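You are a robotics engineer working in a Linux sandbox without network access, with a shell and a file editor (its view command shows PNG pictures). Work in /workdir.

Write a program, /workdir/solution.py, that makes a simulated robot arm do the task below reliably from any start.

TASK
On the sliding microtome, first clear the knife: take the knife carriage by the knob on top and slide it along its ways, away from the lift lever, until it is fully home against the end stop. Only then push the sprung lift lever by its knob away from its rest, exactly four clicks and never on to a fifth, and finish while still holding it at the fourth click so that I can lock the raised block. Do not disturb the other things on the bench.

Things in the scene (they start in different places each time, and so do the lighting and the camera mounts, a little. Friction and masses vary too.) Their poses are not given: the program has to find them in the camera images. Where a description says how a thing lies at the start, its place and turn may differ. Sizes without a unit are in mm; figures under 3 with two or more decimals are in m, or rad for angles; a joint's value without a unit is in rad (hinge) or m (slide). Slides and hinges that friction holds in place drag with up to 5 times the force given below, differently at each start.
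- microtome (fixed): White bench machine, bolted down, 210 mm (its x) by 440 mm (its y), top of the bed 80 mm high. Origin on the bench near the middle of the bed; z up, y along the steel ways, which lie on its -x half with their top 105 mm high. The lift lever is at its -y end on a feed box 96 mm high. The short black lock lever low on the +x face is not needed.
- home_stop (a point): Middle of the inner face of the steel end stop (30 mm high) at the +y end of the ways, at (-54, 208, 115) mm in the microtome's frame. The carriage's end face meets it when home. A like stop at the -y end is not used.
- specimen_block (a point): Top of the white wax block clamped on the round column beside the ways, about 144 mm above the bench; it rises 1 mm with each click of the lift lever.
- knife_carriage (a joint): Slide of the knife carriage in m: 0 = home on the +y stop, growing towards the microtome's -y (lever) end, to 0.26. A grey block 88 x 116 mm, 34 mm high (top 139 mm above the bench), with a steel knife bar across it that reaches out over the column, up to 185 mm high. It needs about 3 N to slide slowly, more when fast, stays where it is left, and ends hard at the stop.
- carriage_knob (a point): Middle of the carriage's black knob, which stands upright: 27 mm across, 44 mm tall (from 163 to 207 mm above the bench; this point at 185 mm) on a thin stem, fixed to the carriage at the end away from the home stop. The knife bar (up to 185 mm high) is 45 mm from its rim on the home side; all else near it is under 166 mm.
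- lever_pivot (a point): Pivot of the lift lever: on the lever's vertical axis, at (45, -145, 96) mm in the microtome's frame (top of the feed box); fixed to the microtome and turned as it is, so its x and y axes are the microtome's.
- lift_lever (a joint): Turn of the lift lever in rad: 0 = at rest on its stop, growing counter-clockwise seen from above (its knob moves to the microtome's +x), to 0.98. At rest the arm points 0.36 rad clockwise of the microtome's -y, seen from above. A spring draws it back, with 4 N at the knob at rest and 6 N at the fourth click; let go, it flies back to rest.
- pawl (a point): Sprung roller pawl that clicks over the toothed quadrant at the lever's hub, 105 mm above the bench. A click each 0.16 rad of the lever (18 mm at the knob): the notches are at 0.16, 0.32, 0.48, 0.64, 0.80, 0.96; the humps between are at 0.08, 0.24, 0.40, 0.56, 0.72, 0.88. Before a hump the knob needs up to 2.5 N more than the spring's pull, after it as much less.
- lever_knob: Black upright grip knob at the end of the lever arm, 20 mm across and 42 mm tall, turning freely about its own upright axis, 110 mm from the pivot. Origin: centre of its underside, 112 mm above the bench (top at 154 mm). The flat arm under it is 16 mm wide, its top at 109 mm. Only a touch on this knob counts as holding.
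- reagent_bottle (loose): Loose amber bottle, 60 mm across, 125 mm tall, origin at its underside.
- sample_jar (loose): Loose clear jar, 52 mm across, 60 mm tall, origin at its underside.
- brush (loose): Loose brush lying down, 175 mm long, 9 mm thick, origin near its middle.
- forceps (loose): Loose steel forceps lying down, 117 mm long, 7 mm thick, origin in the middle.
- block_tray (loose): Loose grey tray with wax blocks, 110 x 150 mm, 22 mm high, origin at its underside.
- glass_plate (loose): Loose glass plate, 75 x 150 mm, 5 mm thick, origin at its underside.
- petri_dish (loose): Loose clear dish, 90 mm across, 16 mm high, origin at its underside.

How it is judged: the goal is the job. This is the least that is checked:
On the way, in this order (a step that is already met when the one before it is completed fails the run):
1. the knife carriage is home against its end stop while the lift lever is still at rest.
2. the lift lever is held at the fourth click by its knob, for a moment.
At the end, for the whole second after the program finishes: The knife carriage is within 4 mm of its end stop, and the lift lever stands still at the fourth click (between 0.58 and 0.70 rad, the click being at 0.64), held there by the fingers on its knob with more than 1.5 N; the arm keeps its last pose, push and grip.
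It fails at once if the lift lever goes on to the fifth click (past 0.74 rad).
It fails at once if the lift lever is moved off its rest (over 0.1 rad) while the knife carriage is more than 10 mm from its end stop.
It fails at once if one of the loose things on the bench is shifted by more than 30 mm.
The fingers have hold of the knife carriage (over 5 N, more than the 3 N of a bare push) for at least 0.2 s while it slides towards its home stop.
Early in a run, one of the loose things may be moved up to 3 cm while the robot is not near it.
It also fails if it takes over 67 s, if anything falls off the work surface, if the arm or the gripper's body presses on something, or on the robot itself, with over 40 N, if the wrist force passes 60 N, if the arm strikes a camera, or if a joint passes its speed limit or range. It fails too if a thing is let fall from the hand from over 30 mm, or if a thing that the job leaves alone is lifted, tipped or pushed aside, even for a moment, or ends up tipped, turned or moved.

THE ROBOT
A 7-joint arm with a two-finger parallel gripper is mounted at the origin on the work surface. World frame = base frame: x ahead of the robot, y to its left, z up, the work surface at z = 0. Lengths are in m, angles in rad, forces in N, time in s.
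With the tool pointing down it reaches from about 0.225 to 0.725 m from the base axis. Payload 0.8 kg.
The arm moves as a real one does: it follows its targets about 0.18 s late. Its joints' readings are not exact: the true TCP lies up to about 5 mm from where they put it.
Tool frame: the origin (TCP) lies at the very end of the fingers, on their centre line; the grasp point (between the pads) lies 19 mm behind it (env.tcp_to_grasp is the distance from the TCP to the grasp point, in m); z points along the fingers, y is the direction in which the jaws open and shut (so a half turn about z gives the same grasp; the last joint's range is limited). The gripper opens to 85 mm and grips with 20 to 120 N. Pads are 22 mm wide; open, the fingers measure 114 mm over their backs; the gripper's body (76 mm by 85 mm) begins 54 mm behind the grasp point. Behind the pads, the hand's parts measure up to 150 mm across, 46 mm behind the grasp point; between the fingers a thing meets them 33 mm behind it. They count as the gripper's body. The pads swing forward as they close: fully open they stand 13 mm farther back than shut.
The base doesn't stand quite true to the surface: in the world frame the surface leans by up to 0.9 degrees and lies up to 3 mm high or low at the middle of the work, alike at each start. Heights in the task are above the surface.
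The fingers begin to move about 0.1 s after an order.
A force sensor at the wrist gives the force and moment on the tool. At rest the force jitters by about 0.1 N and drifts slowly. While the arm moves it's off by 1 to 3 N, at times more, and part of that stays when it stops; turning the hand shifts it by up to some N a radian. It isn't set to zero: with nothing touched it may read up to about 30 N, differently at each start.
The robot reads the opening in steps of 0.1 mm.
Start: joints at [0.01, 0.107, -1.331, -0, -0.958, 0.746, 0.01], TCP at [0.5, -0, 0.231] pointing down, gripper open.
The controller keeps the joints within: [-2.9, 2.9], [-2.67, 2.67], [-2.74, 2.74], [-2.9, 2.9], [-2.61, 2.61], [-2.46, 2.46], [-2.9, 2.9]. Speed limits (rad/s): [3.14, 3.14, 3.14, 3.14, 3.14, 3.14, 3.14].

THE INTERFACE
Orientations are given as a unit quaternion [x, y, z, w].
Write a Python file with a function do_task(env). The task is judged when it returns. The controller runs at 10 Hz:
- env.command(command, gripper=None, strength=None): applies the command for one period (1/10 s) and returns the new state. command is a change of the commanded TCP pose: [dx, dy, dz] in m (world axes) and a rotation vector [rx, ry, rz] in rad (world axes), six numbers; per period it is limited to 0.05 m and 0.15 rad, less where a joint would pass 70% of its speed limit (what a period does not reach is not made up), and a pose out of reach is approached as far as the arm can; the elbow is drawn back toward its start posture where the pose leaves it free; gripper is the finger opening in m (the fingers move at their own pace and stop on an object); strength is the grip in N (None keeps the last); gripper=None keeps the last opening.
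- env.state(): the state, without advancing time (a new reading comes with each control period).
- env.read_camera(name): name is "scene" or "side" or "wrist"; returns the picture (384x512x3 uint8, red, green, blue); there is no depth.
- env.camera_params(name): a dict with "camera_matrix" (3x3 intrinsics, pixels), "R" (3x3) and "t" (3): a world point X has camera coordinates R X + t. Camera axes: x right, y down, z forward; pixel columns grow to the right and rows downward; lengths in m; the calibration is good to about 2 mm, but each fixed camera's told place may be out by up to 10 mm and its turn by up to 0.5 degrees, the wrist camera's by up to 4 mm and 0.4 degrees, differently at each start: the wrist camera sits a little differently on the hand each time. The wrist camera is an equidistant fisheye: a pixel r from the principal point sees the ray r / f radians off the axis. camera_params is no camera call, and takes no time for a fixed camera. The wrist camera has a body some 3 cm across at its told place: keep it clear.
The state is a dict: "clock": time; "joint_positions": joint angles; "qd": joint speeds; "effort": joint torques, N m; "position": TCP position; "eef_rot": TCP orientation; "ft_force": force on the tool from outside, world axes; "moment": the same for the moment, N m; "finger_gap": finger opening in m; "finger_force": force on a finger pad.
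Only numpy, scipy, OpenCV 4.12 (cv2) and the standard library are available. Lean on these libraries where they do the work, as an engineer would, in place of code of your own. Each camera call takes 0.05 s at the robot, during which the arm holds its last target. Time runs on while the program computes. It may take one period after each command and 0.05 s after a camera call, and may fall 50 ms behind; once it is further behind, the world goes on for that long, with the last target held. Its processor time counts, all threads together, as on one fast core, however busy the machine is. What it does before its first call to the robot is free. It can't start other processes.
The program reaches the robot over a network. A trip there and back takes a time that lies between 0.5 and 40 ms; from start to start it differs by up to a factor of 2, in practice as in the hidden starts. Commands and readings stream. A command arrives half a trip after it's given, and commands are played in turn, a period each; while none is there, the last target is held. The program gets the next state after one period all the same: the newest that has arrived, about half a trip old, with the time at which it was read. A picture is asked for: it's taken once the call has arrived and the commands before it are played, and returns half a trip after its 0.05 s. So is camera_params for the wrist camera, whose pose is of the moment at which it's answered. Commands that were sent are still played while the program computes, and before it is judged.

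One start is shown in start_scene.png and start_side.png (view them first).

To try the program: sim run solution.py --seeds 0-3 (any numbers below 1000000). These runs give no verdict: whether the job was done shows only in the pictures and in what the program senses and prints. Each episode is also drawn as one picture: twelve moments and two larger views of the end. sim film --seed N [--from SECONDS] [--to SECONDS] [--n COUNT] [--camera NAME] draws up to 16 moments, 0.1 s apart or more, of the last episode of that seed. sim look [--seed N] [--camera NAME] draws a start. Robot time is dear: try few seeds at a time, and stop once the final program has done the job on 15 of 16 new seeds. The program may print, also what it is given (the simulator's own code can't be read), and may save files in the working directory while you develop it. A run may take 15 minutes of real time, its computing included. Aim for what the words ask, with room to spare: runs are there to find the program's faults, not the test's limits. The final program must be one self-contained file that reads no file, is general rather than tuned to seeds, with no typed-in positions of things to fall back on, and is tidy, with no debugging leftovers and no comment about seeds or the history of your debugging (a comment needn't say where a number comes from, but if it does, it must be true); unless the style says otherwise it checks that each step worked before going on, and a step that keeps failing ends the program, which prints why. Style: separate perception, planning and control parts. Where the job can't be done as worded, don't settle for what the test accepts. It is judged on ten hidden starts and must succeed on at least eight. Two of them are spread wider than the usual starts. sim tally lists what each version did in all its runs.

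View /workdir/start_scene.png

View /workdir/start_side.png

```bash
cd /workdir; ls -la; sim --help; sim run --help; sim look --help; sim film --help; nproc; python3 -V
```

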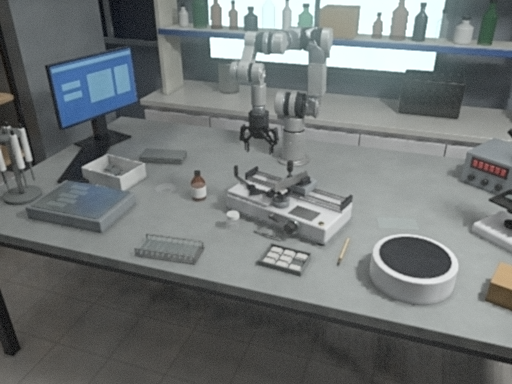

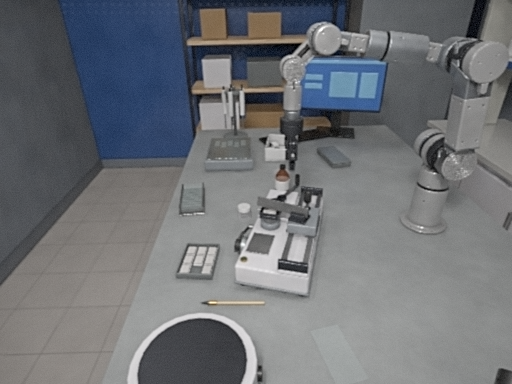

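```text
total 556
drwxr-xr-x  3 agent agent   4096 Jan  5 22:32 .
drwxr-xr-x 23 root  root    4096 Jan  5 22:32 ..
drwxr-xr-x  2 agent agent   4096 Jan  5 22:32 pics
-rw-r--r--  1 agent agent 280057 Jan  1  1970 start_scene.png
-rw-r--r--  1 agent agent 272758 Jan  1  1970 start_side.png
usage: sim [-h] {run,look,film,tally} ...

positional arguments:
  {run,look,film,tally}

options:
  -h, --help            show this help message and exit
usage: sim run [-h] [--seeds SEEDS] [--film] program

positional arguments:
  program

options:
  -h, --help     show this help message and exit
  --seeds SEEDS
  --film
usage: sim look [-h] [--seed SEED] [--camera CAMERA]

options:
  -h, --help       show this help message and exit
  --seed SEED
  --camera CAMERA
usage: sim film [-h] [--seed SEED] [--from START] [--to STOP] [--n N]
                [--camera CAMERA]

options:
  -h, --help       show this help message and exit
  --seed SEED
  --from START
  --to STOP
  --n N
  --camera CAMERA
4
Python 3.13.15
```

```bash
cd /workdir; for s in 0 1 2 3; do for c in scene side wrist; do sim look --seed $s --camera $c; done; done; ls pics; sim tally
```

```text
picture: /workdir/pics/look_1.png
picture: /workdir/pics/look_2.png
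picture: /workdir/pics/look_3.png
picture: /workdir/pics/look_4.png
picture: /workdir/pics/look_5.png
picture: /workdir/pics/look_6.png
picture: /workdir/pics/look_7.png
picture: /workdir/pics/look_8.png
picture: /workdir/pics/look_9.png
picture: /workdir/pics/look_10.png
picture: /workdir/pics/look_11.png
picture: /workdir/pics/look_12.png
look_1.png
look_10.png
look_11.png
look_12.png
look_2.png
look_3.png
look_4.png
look_5.png
look_6.png
look_7.png
look_8.png
look_9.png
no runs yet
```

```bash
cd /workdir; python3 -c "
import cv2,numpy as np
I=[cv2.imread(f'pics/look_{i}.png') for i in range(1,13)]
print(I[0].shape)
cv2.imwrite('m.png',np.vstack([np.hstack(I[3*i:3*i+3]) for i in range(4)]))"
```

View /workdir/m.png

```text
(384, 512, 3)
```

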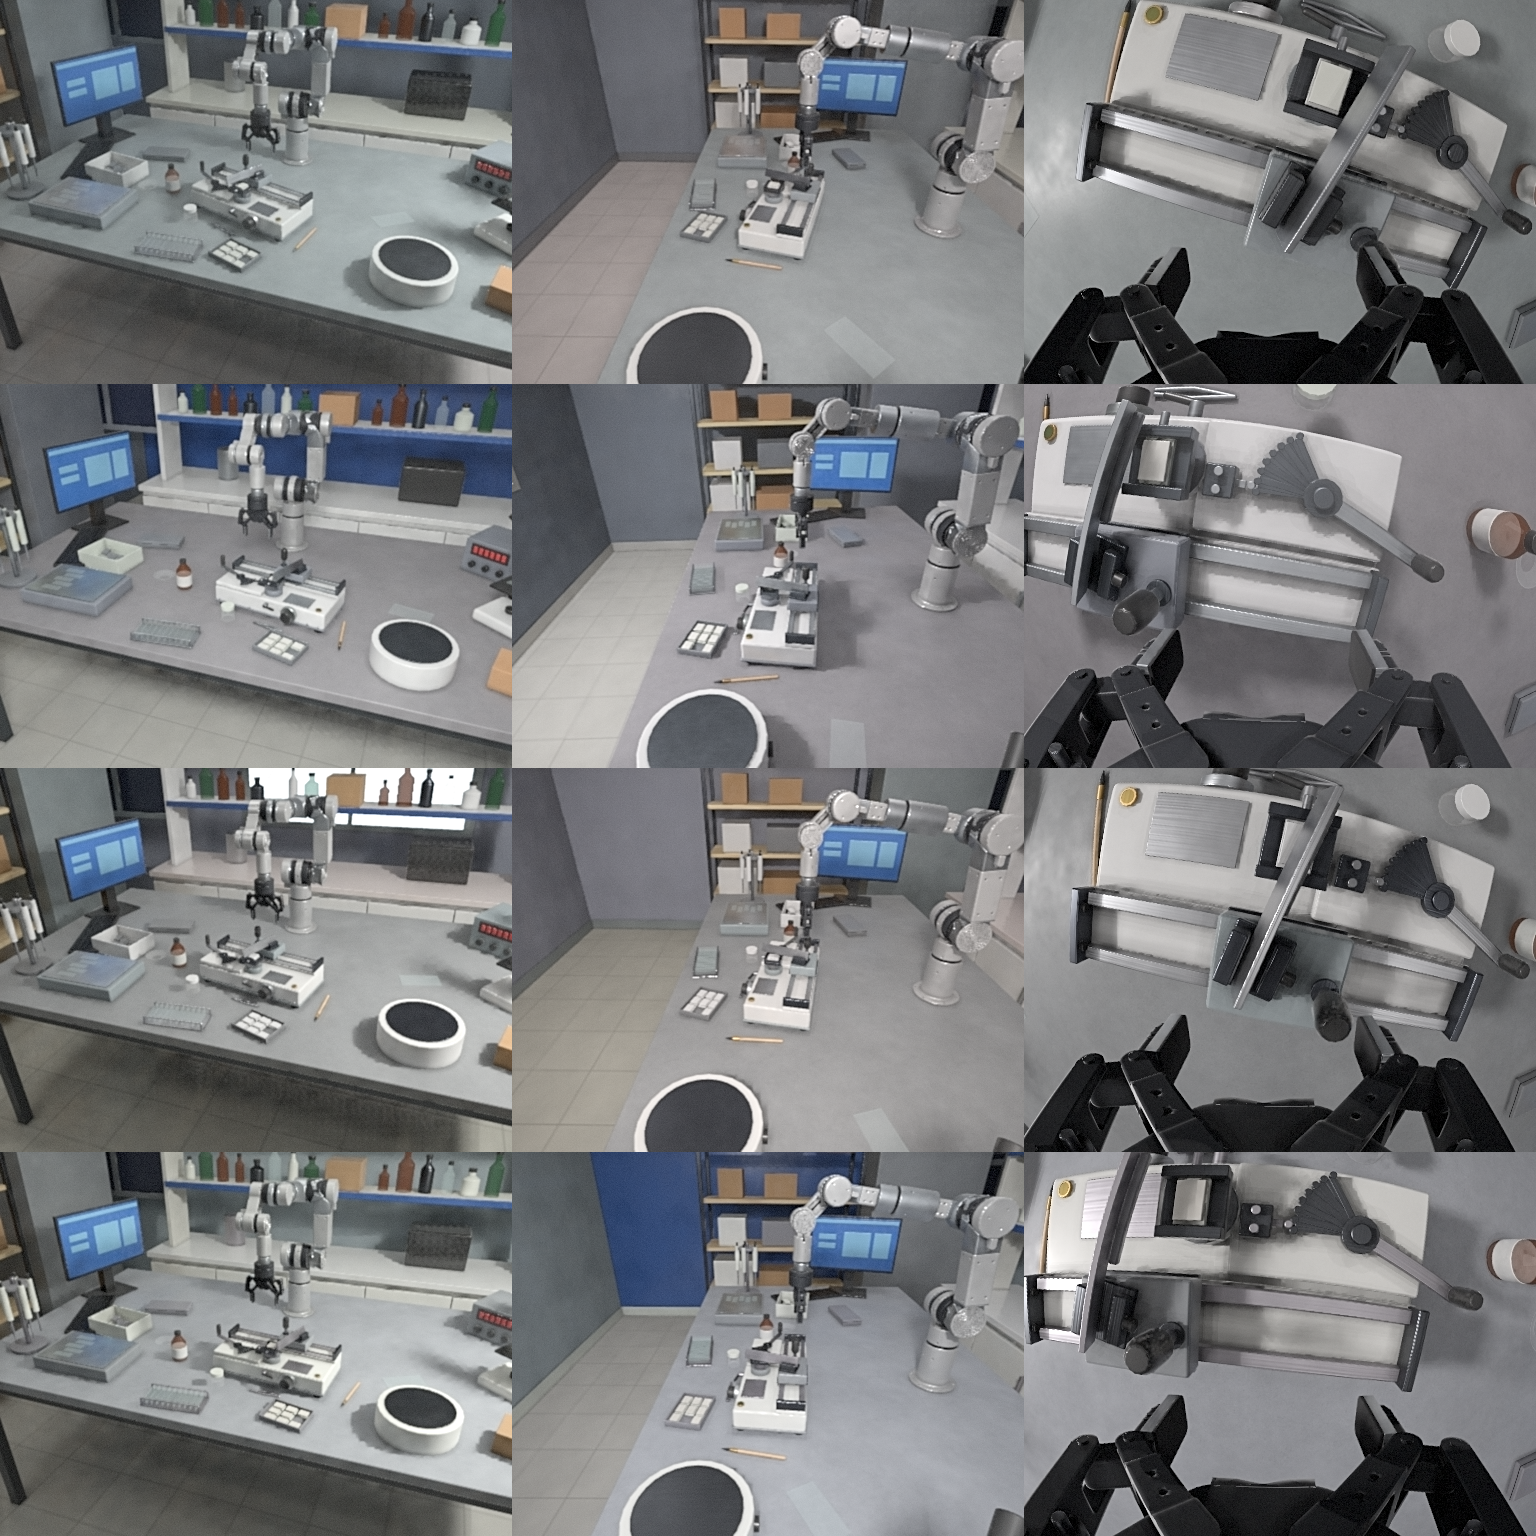

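```bash
cd /workdir; mkdir -p data; cat > collect.py <<'E'
import numpy as np, pickle, time
from scipy.spatial.transform import Rotation as Rot
def do_task(env):
    s=env.state(); print(s, env.tcp_to_grasp)
    tgt=np.array(s['position']); out=[]
    def snap(n='wrist'):
        out.append(dict(name=n,img=env.read_camera(n),cam=env.camera_params(n),st=env.state()))
    def go(p):
        nonlocal tgt
        p=np.array(p);p0=tgt.copy();n=int(np.linalg.norm(p-p0)/0.02)+2
        for i in range(1,n+1):
            u=i/n;u=u*u*(3-2*u);q=p0+(p-p0)*u
            env.command(list(q-tgt)+[0,0,0]);tgt=q
        for i in range(6): s=env.command([0]*6)
        print(p,s['position'],s['ft_force'],s['joint_positions'])
    snap();snap('scene');snap('side')
    for o in out: print(o['cam'], -np.array(o['cam']['R']).T@o['cam']['t'])
    for p in [(0.5,0,0.33),(0.44,0.1,0.27),(0.44,-0.04,0.27),(0.46,-0.2,0.27)]:
        go(p);snap()
    pickle.dump(out,open('data/c_%d.pkl'%(int(out[0]['img'].astype(int).sum())%100000),'wb'))
    print('saved',int(out[0]['img'].astype(int).sum())%100000)
E
sim run collect.py --seeds 0-2; ls data
```

```text
seed 0: ran (7.44 s)
  peaks (forces smoothed over 0.04 s; joint_speed as a share of its limit): {'wrist_N': 0.96, 'joint_speed': 0.17}
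  printed:
    {'clock': 0.0, 'joint_positions': array([ 9.94127037e-03,  1.06700333e-01, -1.33068859e+00,  1.21612729e-03,
           -9.61404216e-01,  7.46290378e-01,  1.01202738e-02]), 'qd': array([-0.00108414, -0.00157283, -0.00256946,  0.00186003,  0.00121519,
            0.00420323,  0.00060261]), 'effort': array([  0.13961537, -28.04600829,  24.5202267 ,  -0.73552211,
             1.97401797,   0.03748899,   0.02985527]), 'position': array([4.98592091e-01, 4.00623206e-04, 2.30960402e-01]), 'eef_rot': array([ 9.99998295e-01, -7.57000604e-06, -1.75138601e-03, -5.84980492e-04]), 'ft_force': array([  3.4948723 ,   6.50957886, -10.89030345]), 'moment': array([ 0.11503793, -0.08999633, -0.01868828]), 'finger_force': 0.0, 'finger_gap': 0.085386} 0.0187
    {'camera_matrix': array([[297.31863964,   0.        , 257.46472829],
           [  0.        , 297.31863964, 193.93830537],
           [  0.        ,   0.        ,   1.        ]]), 'R': array([[ 1.19628652e-04, -9.99999695e-01, -7.71380279e-04],
           [-9.57987014e-01, -3.35843440e-04,  2.86811381e-01],
           [-2.86811552e-01,  7.04661431e-04, -9.57986762e-01]]), 't': array([-0.00382864,  0.43995124,  0.5216269 ])} [ 0.57107666 -0.00404845  0.37352569]
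    {'camera_matrix': array([[476.67044717,   0.        , 260.64900728],
           [  0.        , 476.67044717, 196.65544029],
           [  0.        ,   0.        ,   1.        ]]), 'R': array([[-0.33811282,  0.94109492,  0.0044799 ],
           [ 0.45259627,  0.16677691, -0.87598064],
           [-0.82512808, -0.2941527 , -0.48232546]]), 't': array([ 0.16012128, -0.16799308,  2.32402429])} [2.04778979 0.56094605 0.97306008]
    {'camera_matrix': array([[339.61999447,   0.        , 254.27324674],
           [  0.        , 339.61999447, 195.55490987],
           [  0.        ,   0.        ,   1.        ]]), 'R': array([[-9.99776952e-01,  8.29866781e-04,  2.11034890e-02],
           [-1.81569012e-02,  4.76614797e-01, -8.78924719e-01],
           [-1.07876256e-02, -8.79111851e-01, -4.76493421e-01]]), 't': array([0.61846556, 0.10649687, 1.23456917])} [0.63357934 1.03405316 0.66881503]
    [0.5  0.   0.33] [ 5.00966427e-01 -3.17324555e-04  3.30003018e-01] [  3.56894739   6.66861809 -11.07424822] [ 9.30645299e-03  1.31091390e-01 -1.08756193e+00  1.80200463e-04
     -9.86630931e-01  9.37608895e-01  9.32714019e-03]
    [0.44 0.1  0.27] [0.44166242 0.09916713 0.27043409] [  3.5652894    6.47287479 -11.03907773] [ 2.32357716e-01 -3.47350260e-02 -1.37838294e+00 -3.71227166e-04
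     -1.03316142e+00  7.64531989e-01  2.33011453e-01]
    [ 0.44 -0.04  0.27] [ 0.44128045 -0.04020254  0.27023334] [  3.33678997   7.02549427 -11.26877248] [-7.91012563e-02 -6.25961834e-02 -1.40363864e+00 -3.87483027e-04
     -1.04562594e+00  7.55108120e-01 -7.98106840e-02]
    [ 0.46 -0.2   0.27] [ 0.46148269 -0.1999241   0.27044278] [  3.42537606   7.07453524 -11.11274232] [-3.98960621e-01  1.16134578e-01 -1.23462766e+00  2.35750631e-04
     -9.70782557e-01  8.19986067e-01 -3.99653354e-01]
    saved 48085
seed 1: ran (7.48 s)
  peaks (forces smoothed over 0.04 s; joint_speed as a share of its limit): {'wrist_N': 0.96, 'joint_speed': 0.17}
  printed:
    {'clock': 0.0, 'joint_positions': array([ 9.95398504e-03,  1.06711985e-01, -1.33070632e+00,  1.20347122e-03,
           -9.61400624e-01,  7.46324009e-01,  1.00951423e-02]), 'qd': array([-0.00058573, -0.00030703,  0.00393335,  0.00480864,  0.00164303,
            0.00161607,  0.0015791 ]), 'effort': array([  0.14396803, -28.01362039,  24.53579675,  -0.69696793,
             2.00286871,   0.04992822,   0.02934816]), 'position': array([4.98576277e-01, 4.01661627e-04, 2.30946760e-01]), 'eef_rot': array([ 9.99998247e-01,  1.05005809e-05, -1.78102968e-03, -5.78423486e-04]), 'ft_force': array([ 0.91203887, -6.35376299, -2.81220498]), 'moment': array([-0.0158448 ,  0.03286039, -0.09563837]), 'finger_force': 0.0, 'finger_gap': 0.085386} 0.0187
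    {'camera_matrix': array([[297.31863964,   0.        , 257.46472829],
           [  0.        , 297.31863964, 193.93830537],
           [  0.        ,   0.        ,   1.        ]]), 'R': array([[ 1.17502293e-04, -9.99999697e-01, -7.69737810e-04],
           [-9.57988358e-01, -3.33332039e-04,  2.86806893e-01],
           [-2.86807063e-01,  7.03699393e-04, -9.57988107e-01]]), 't': array([-0.00383036,  0.43995204,  0.52163392])} [ 0.57107767 -0.00405078  0.37353487]
    {'camera_matrix': array([[476.67044717,   0.        , 260.64900728],
           [  0.        , 476.67044717, 196.65544029],
           [  0.        ,   0.        ,   1.        ]]), 'R': array([[-0.32410629,  0.94601545,  0.003142  ],
           [ 0.44766575,  0.15629514, -0.88043581],
           [-0.83339696, -0.28394822, -0.47415495]]), 't': array([ 0.15099938, -0.18352599,  2.30525943])} [2.05229435 0.54041077 0.93099288]
    {'camera_matrix': array([[339.61999447,   0.        , 254.27324674],
           [  0.        , 339.61999447, 195.55490987],
           [  0.        ,   0.        ,   1.        ]]), 'R': array([[-0.999476  ,  0.02699012, -0.01786775],
           [ 0.0286661 ,  0.48170924, -0.87586213],
           [-0.01503256, -0.87591538, -0.48223052]]), 't': array([0.61685983, 0.07573778, 1.25720039])} [0.63326444 1.04806844 0.68361815]
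    [0.5  0.   0.33] [ 5.00969691e-01 -3.08632287e-04  3.30019134e-01] [ 1.21900116 -6.15363394 -2.5492765 ] [ 9.32809457e-03  1.31136898e-01 -1.08747778e+00  1.74634917e-04
     -9.86631130e-01  9.37671887e-01  9.32831355e-03]
    [0.44 0.1  0.27] [0.44169402 0.09916048 0.27044778] [ 0.93166042 -5.87647286 -2.88726015] [ 2.32336070e-01 -3.46722066e-02 -1.37829825e+00 -3.80944530e-04
     -1.03312657e+00  7.64564232e-01  2.32984694e-01]
    [ 0.44 -0.04  0.27] [ 0.44128694 -0.04021382  0.27023413] [ 0.81048624 -5.97947846 -3.02806823] [-7.91095683e-02 -6.25438332e-02 -1.40358743e+00 -4.04826103e-04
     -1.04562402e+00  7.55135711e-01 -7.97936339e-02]
    [ 0.46 -0.2   0.27] [ 0.46150645 -0.19993058  0.27045117] [ 0.77210681 -5.85573429 -2.79431785] [-3.98959205e-01  1.16185174e-01 -1.23456034e+00  2.42081290e-04
     -9.70754501e-01  8.20007964e-01 -3.99689064e-01]
    saved 23574
seed 2: ran (7.45 s)
  peaks (forces smoothed over 0.04 s; joint_speed as a share of its limit): {'wrist_N': 0.97, 'joint_speed': 0.17}
  printed:
    {'clock': 0.0, 'joint_positions': array([ 9.97109896e-03,  1.06712420e-01, -1.33069814e+00,  1.21494161e-03,
           -9.61414458e-01,  7.46334210e-01,  1.01036159e-02]), 'qd': array([ 0.00444896,  0.00105288,  0.00229591, -0.0006248 ,  0.00122228,
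           -0.00012306,  0.00052551]), 'effort': array([ 1.39031078e-01, -2.80433488e+01,  2.44873905e+01, -7.35875388e-01,
            1.98289098e+00,  3.96871143e-02, -5.17737362e-03]), 'position': array([4.98570331e-01, 4.14794954e-04, 2.30949183e-01]), 'eef_rot': array([ 9.99998229e-01,  1.56030881e-05, -1.78923941e-03, -5.84000247e-04]), 'ft_force': array([-0.26315828, -2.29950383, -9.38514858]), 'moment': array([ 0.16297407, -0.01089827, -0.00320435]), 'finger_force': 0.0, 'finger_gap': 0.085386} 0.0187
    {'camera_matrix': array([[297.31863964,   0.        , 257.46472829],
           [  0.        , 297.31863964, 193.93830537],
           [  0.        ,   0.        ,   1.        ]]), 'R': array([[ 1.19628652e-04, -9.99999695e-01, -7.71380279e-04],
           [-9.57987014e-01, -3.35843440e-04,  2.86811381e-01],
           [-2.86811552e-01,  7.04661431e-04, -9.57986762e-01]]), 't': array([-0.00383118,  0.43993959,  0.52163958])} [ 0.57106913 -0.00405101  0.37354117]
    {'camera_matrix': array([[476.67044717,   0.        , 260.64900728],
           [  0.        , 476.67044717, 196.65544029],
           [  0.        ,   0.        ,   1.        ]]), 'R': array([[-0.33649527,  0.94136737, -0.02446234],
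           [ 0.45932601,  0.14139963, -0.87694114],
           [-0.82206481, -0.30632273, -0.47997483]]), 't': array([ 0.18172294, -0.19220988,  2.33116907])} [2.06580796 0.57020044 0.95479109]
    {'camera_matrix': array([[339.61999447,   0.        , 254.27324674],
           [  0.        , 339.61999447, 195.55490987],
           [  0.        ,   0.        ,   1.        ]]), 'R': array([[-0.99995765, -0.0090445 ,  0.00169942],
           [-0.00593703,  0.49291779, -0.87005563],
           [ 0.00703154, -0.87002888, -0.49295062]]), 't': array([0.63896671, 0.09819726, 1.26115622])} [0.63065478 1.05461828 0.70603894]
    [0.5  0.   0.33] [ 5.00980956e-01 -3.25486365e-04  3.30017861e-01] [-0.09874809 -2.41172366 -9.20161358] [ 9.30634164e-03  1.31149903e-01 -1.08746954e+00  1.59149335e-04
     -9.86617310e-01  9.37661396e-01  9.29146964e-03]
    [0.44 0.1  0.27] [0.44169021 0.09915313 0.2704522 ] [-0.04028896 -2.56158949 -9.38903491] [ 2.32321237e-01 -3.46774117e-02 -1.37829199e+00 -3.79875578e-04
     -1.03313673e+00  7.64574658e-01  2.32979489e-01]
    [ 0.44 -0.04  0.27] [ 0.44129859 -0.04022606  0.27023284] [ 0.04603617 -2.29842212 -8.95286063] [-7.91486459e-02 -6.25237329e-02 -1.40357796e+00 -3.89986326e-04
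     -1.04558138e+00  7.55157936e-01 -7.98208000e-02]
    [ 0.46 -0.2   0.27] [ 0.46151882 -0.1999422   0.270474  ] [-0.46828956 -2.25124015 -9.21079216] [-3.98953861e-01  1.16198994e-01 -1.23449907e+00  2.20730886e-04
     -9.70744194e-01  8.20029718e-01 -3.99697663e-01]
    saved 94838
seed 0 drawn, picture: /workdir/pics/film_3_0.png
seed 1 drawn, picture: /workdir/pics/film_3_1.png
seed 2 drawn, picture: /workdir/pics/film_3_2.png
3 run
c_23574.pkl
c_48085.pkl
c_94838.pkl
```

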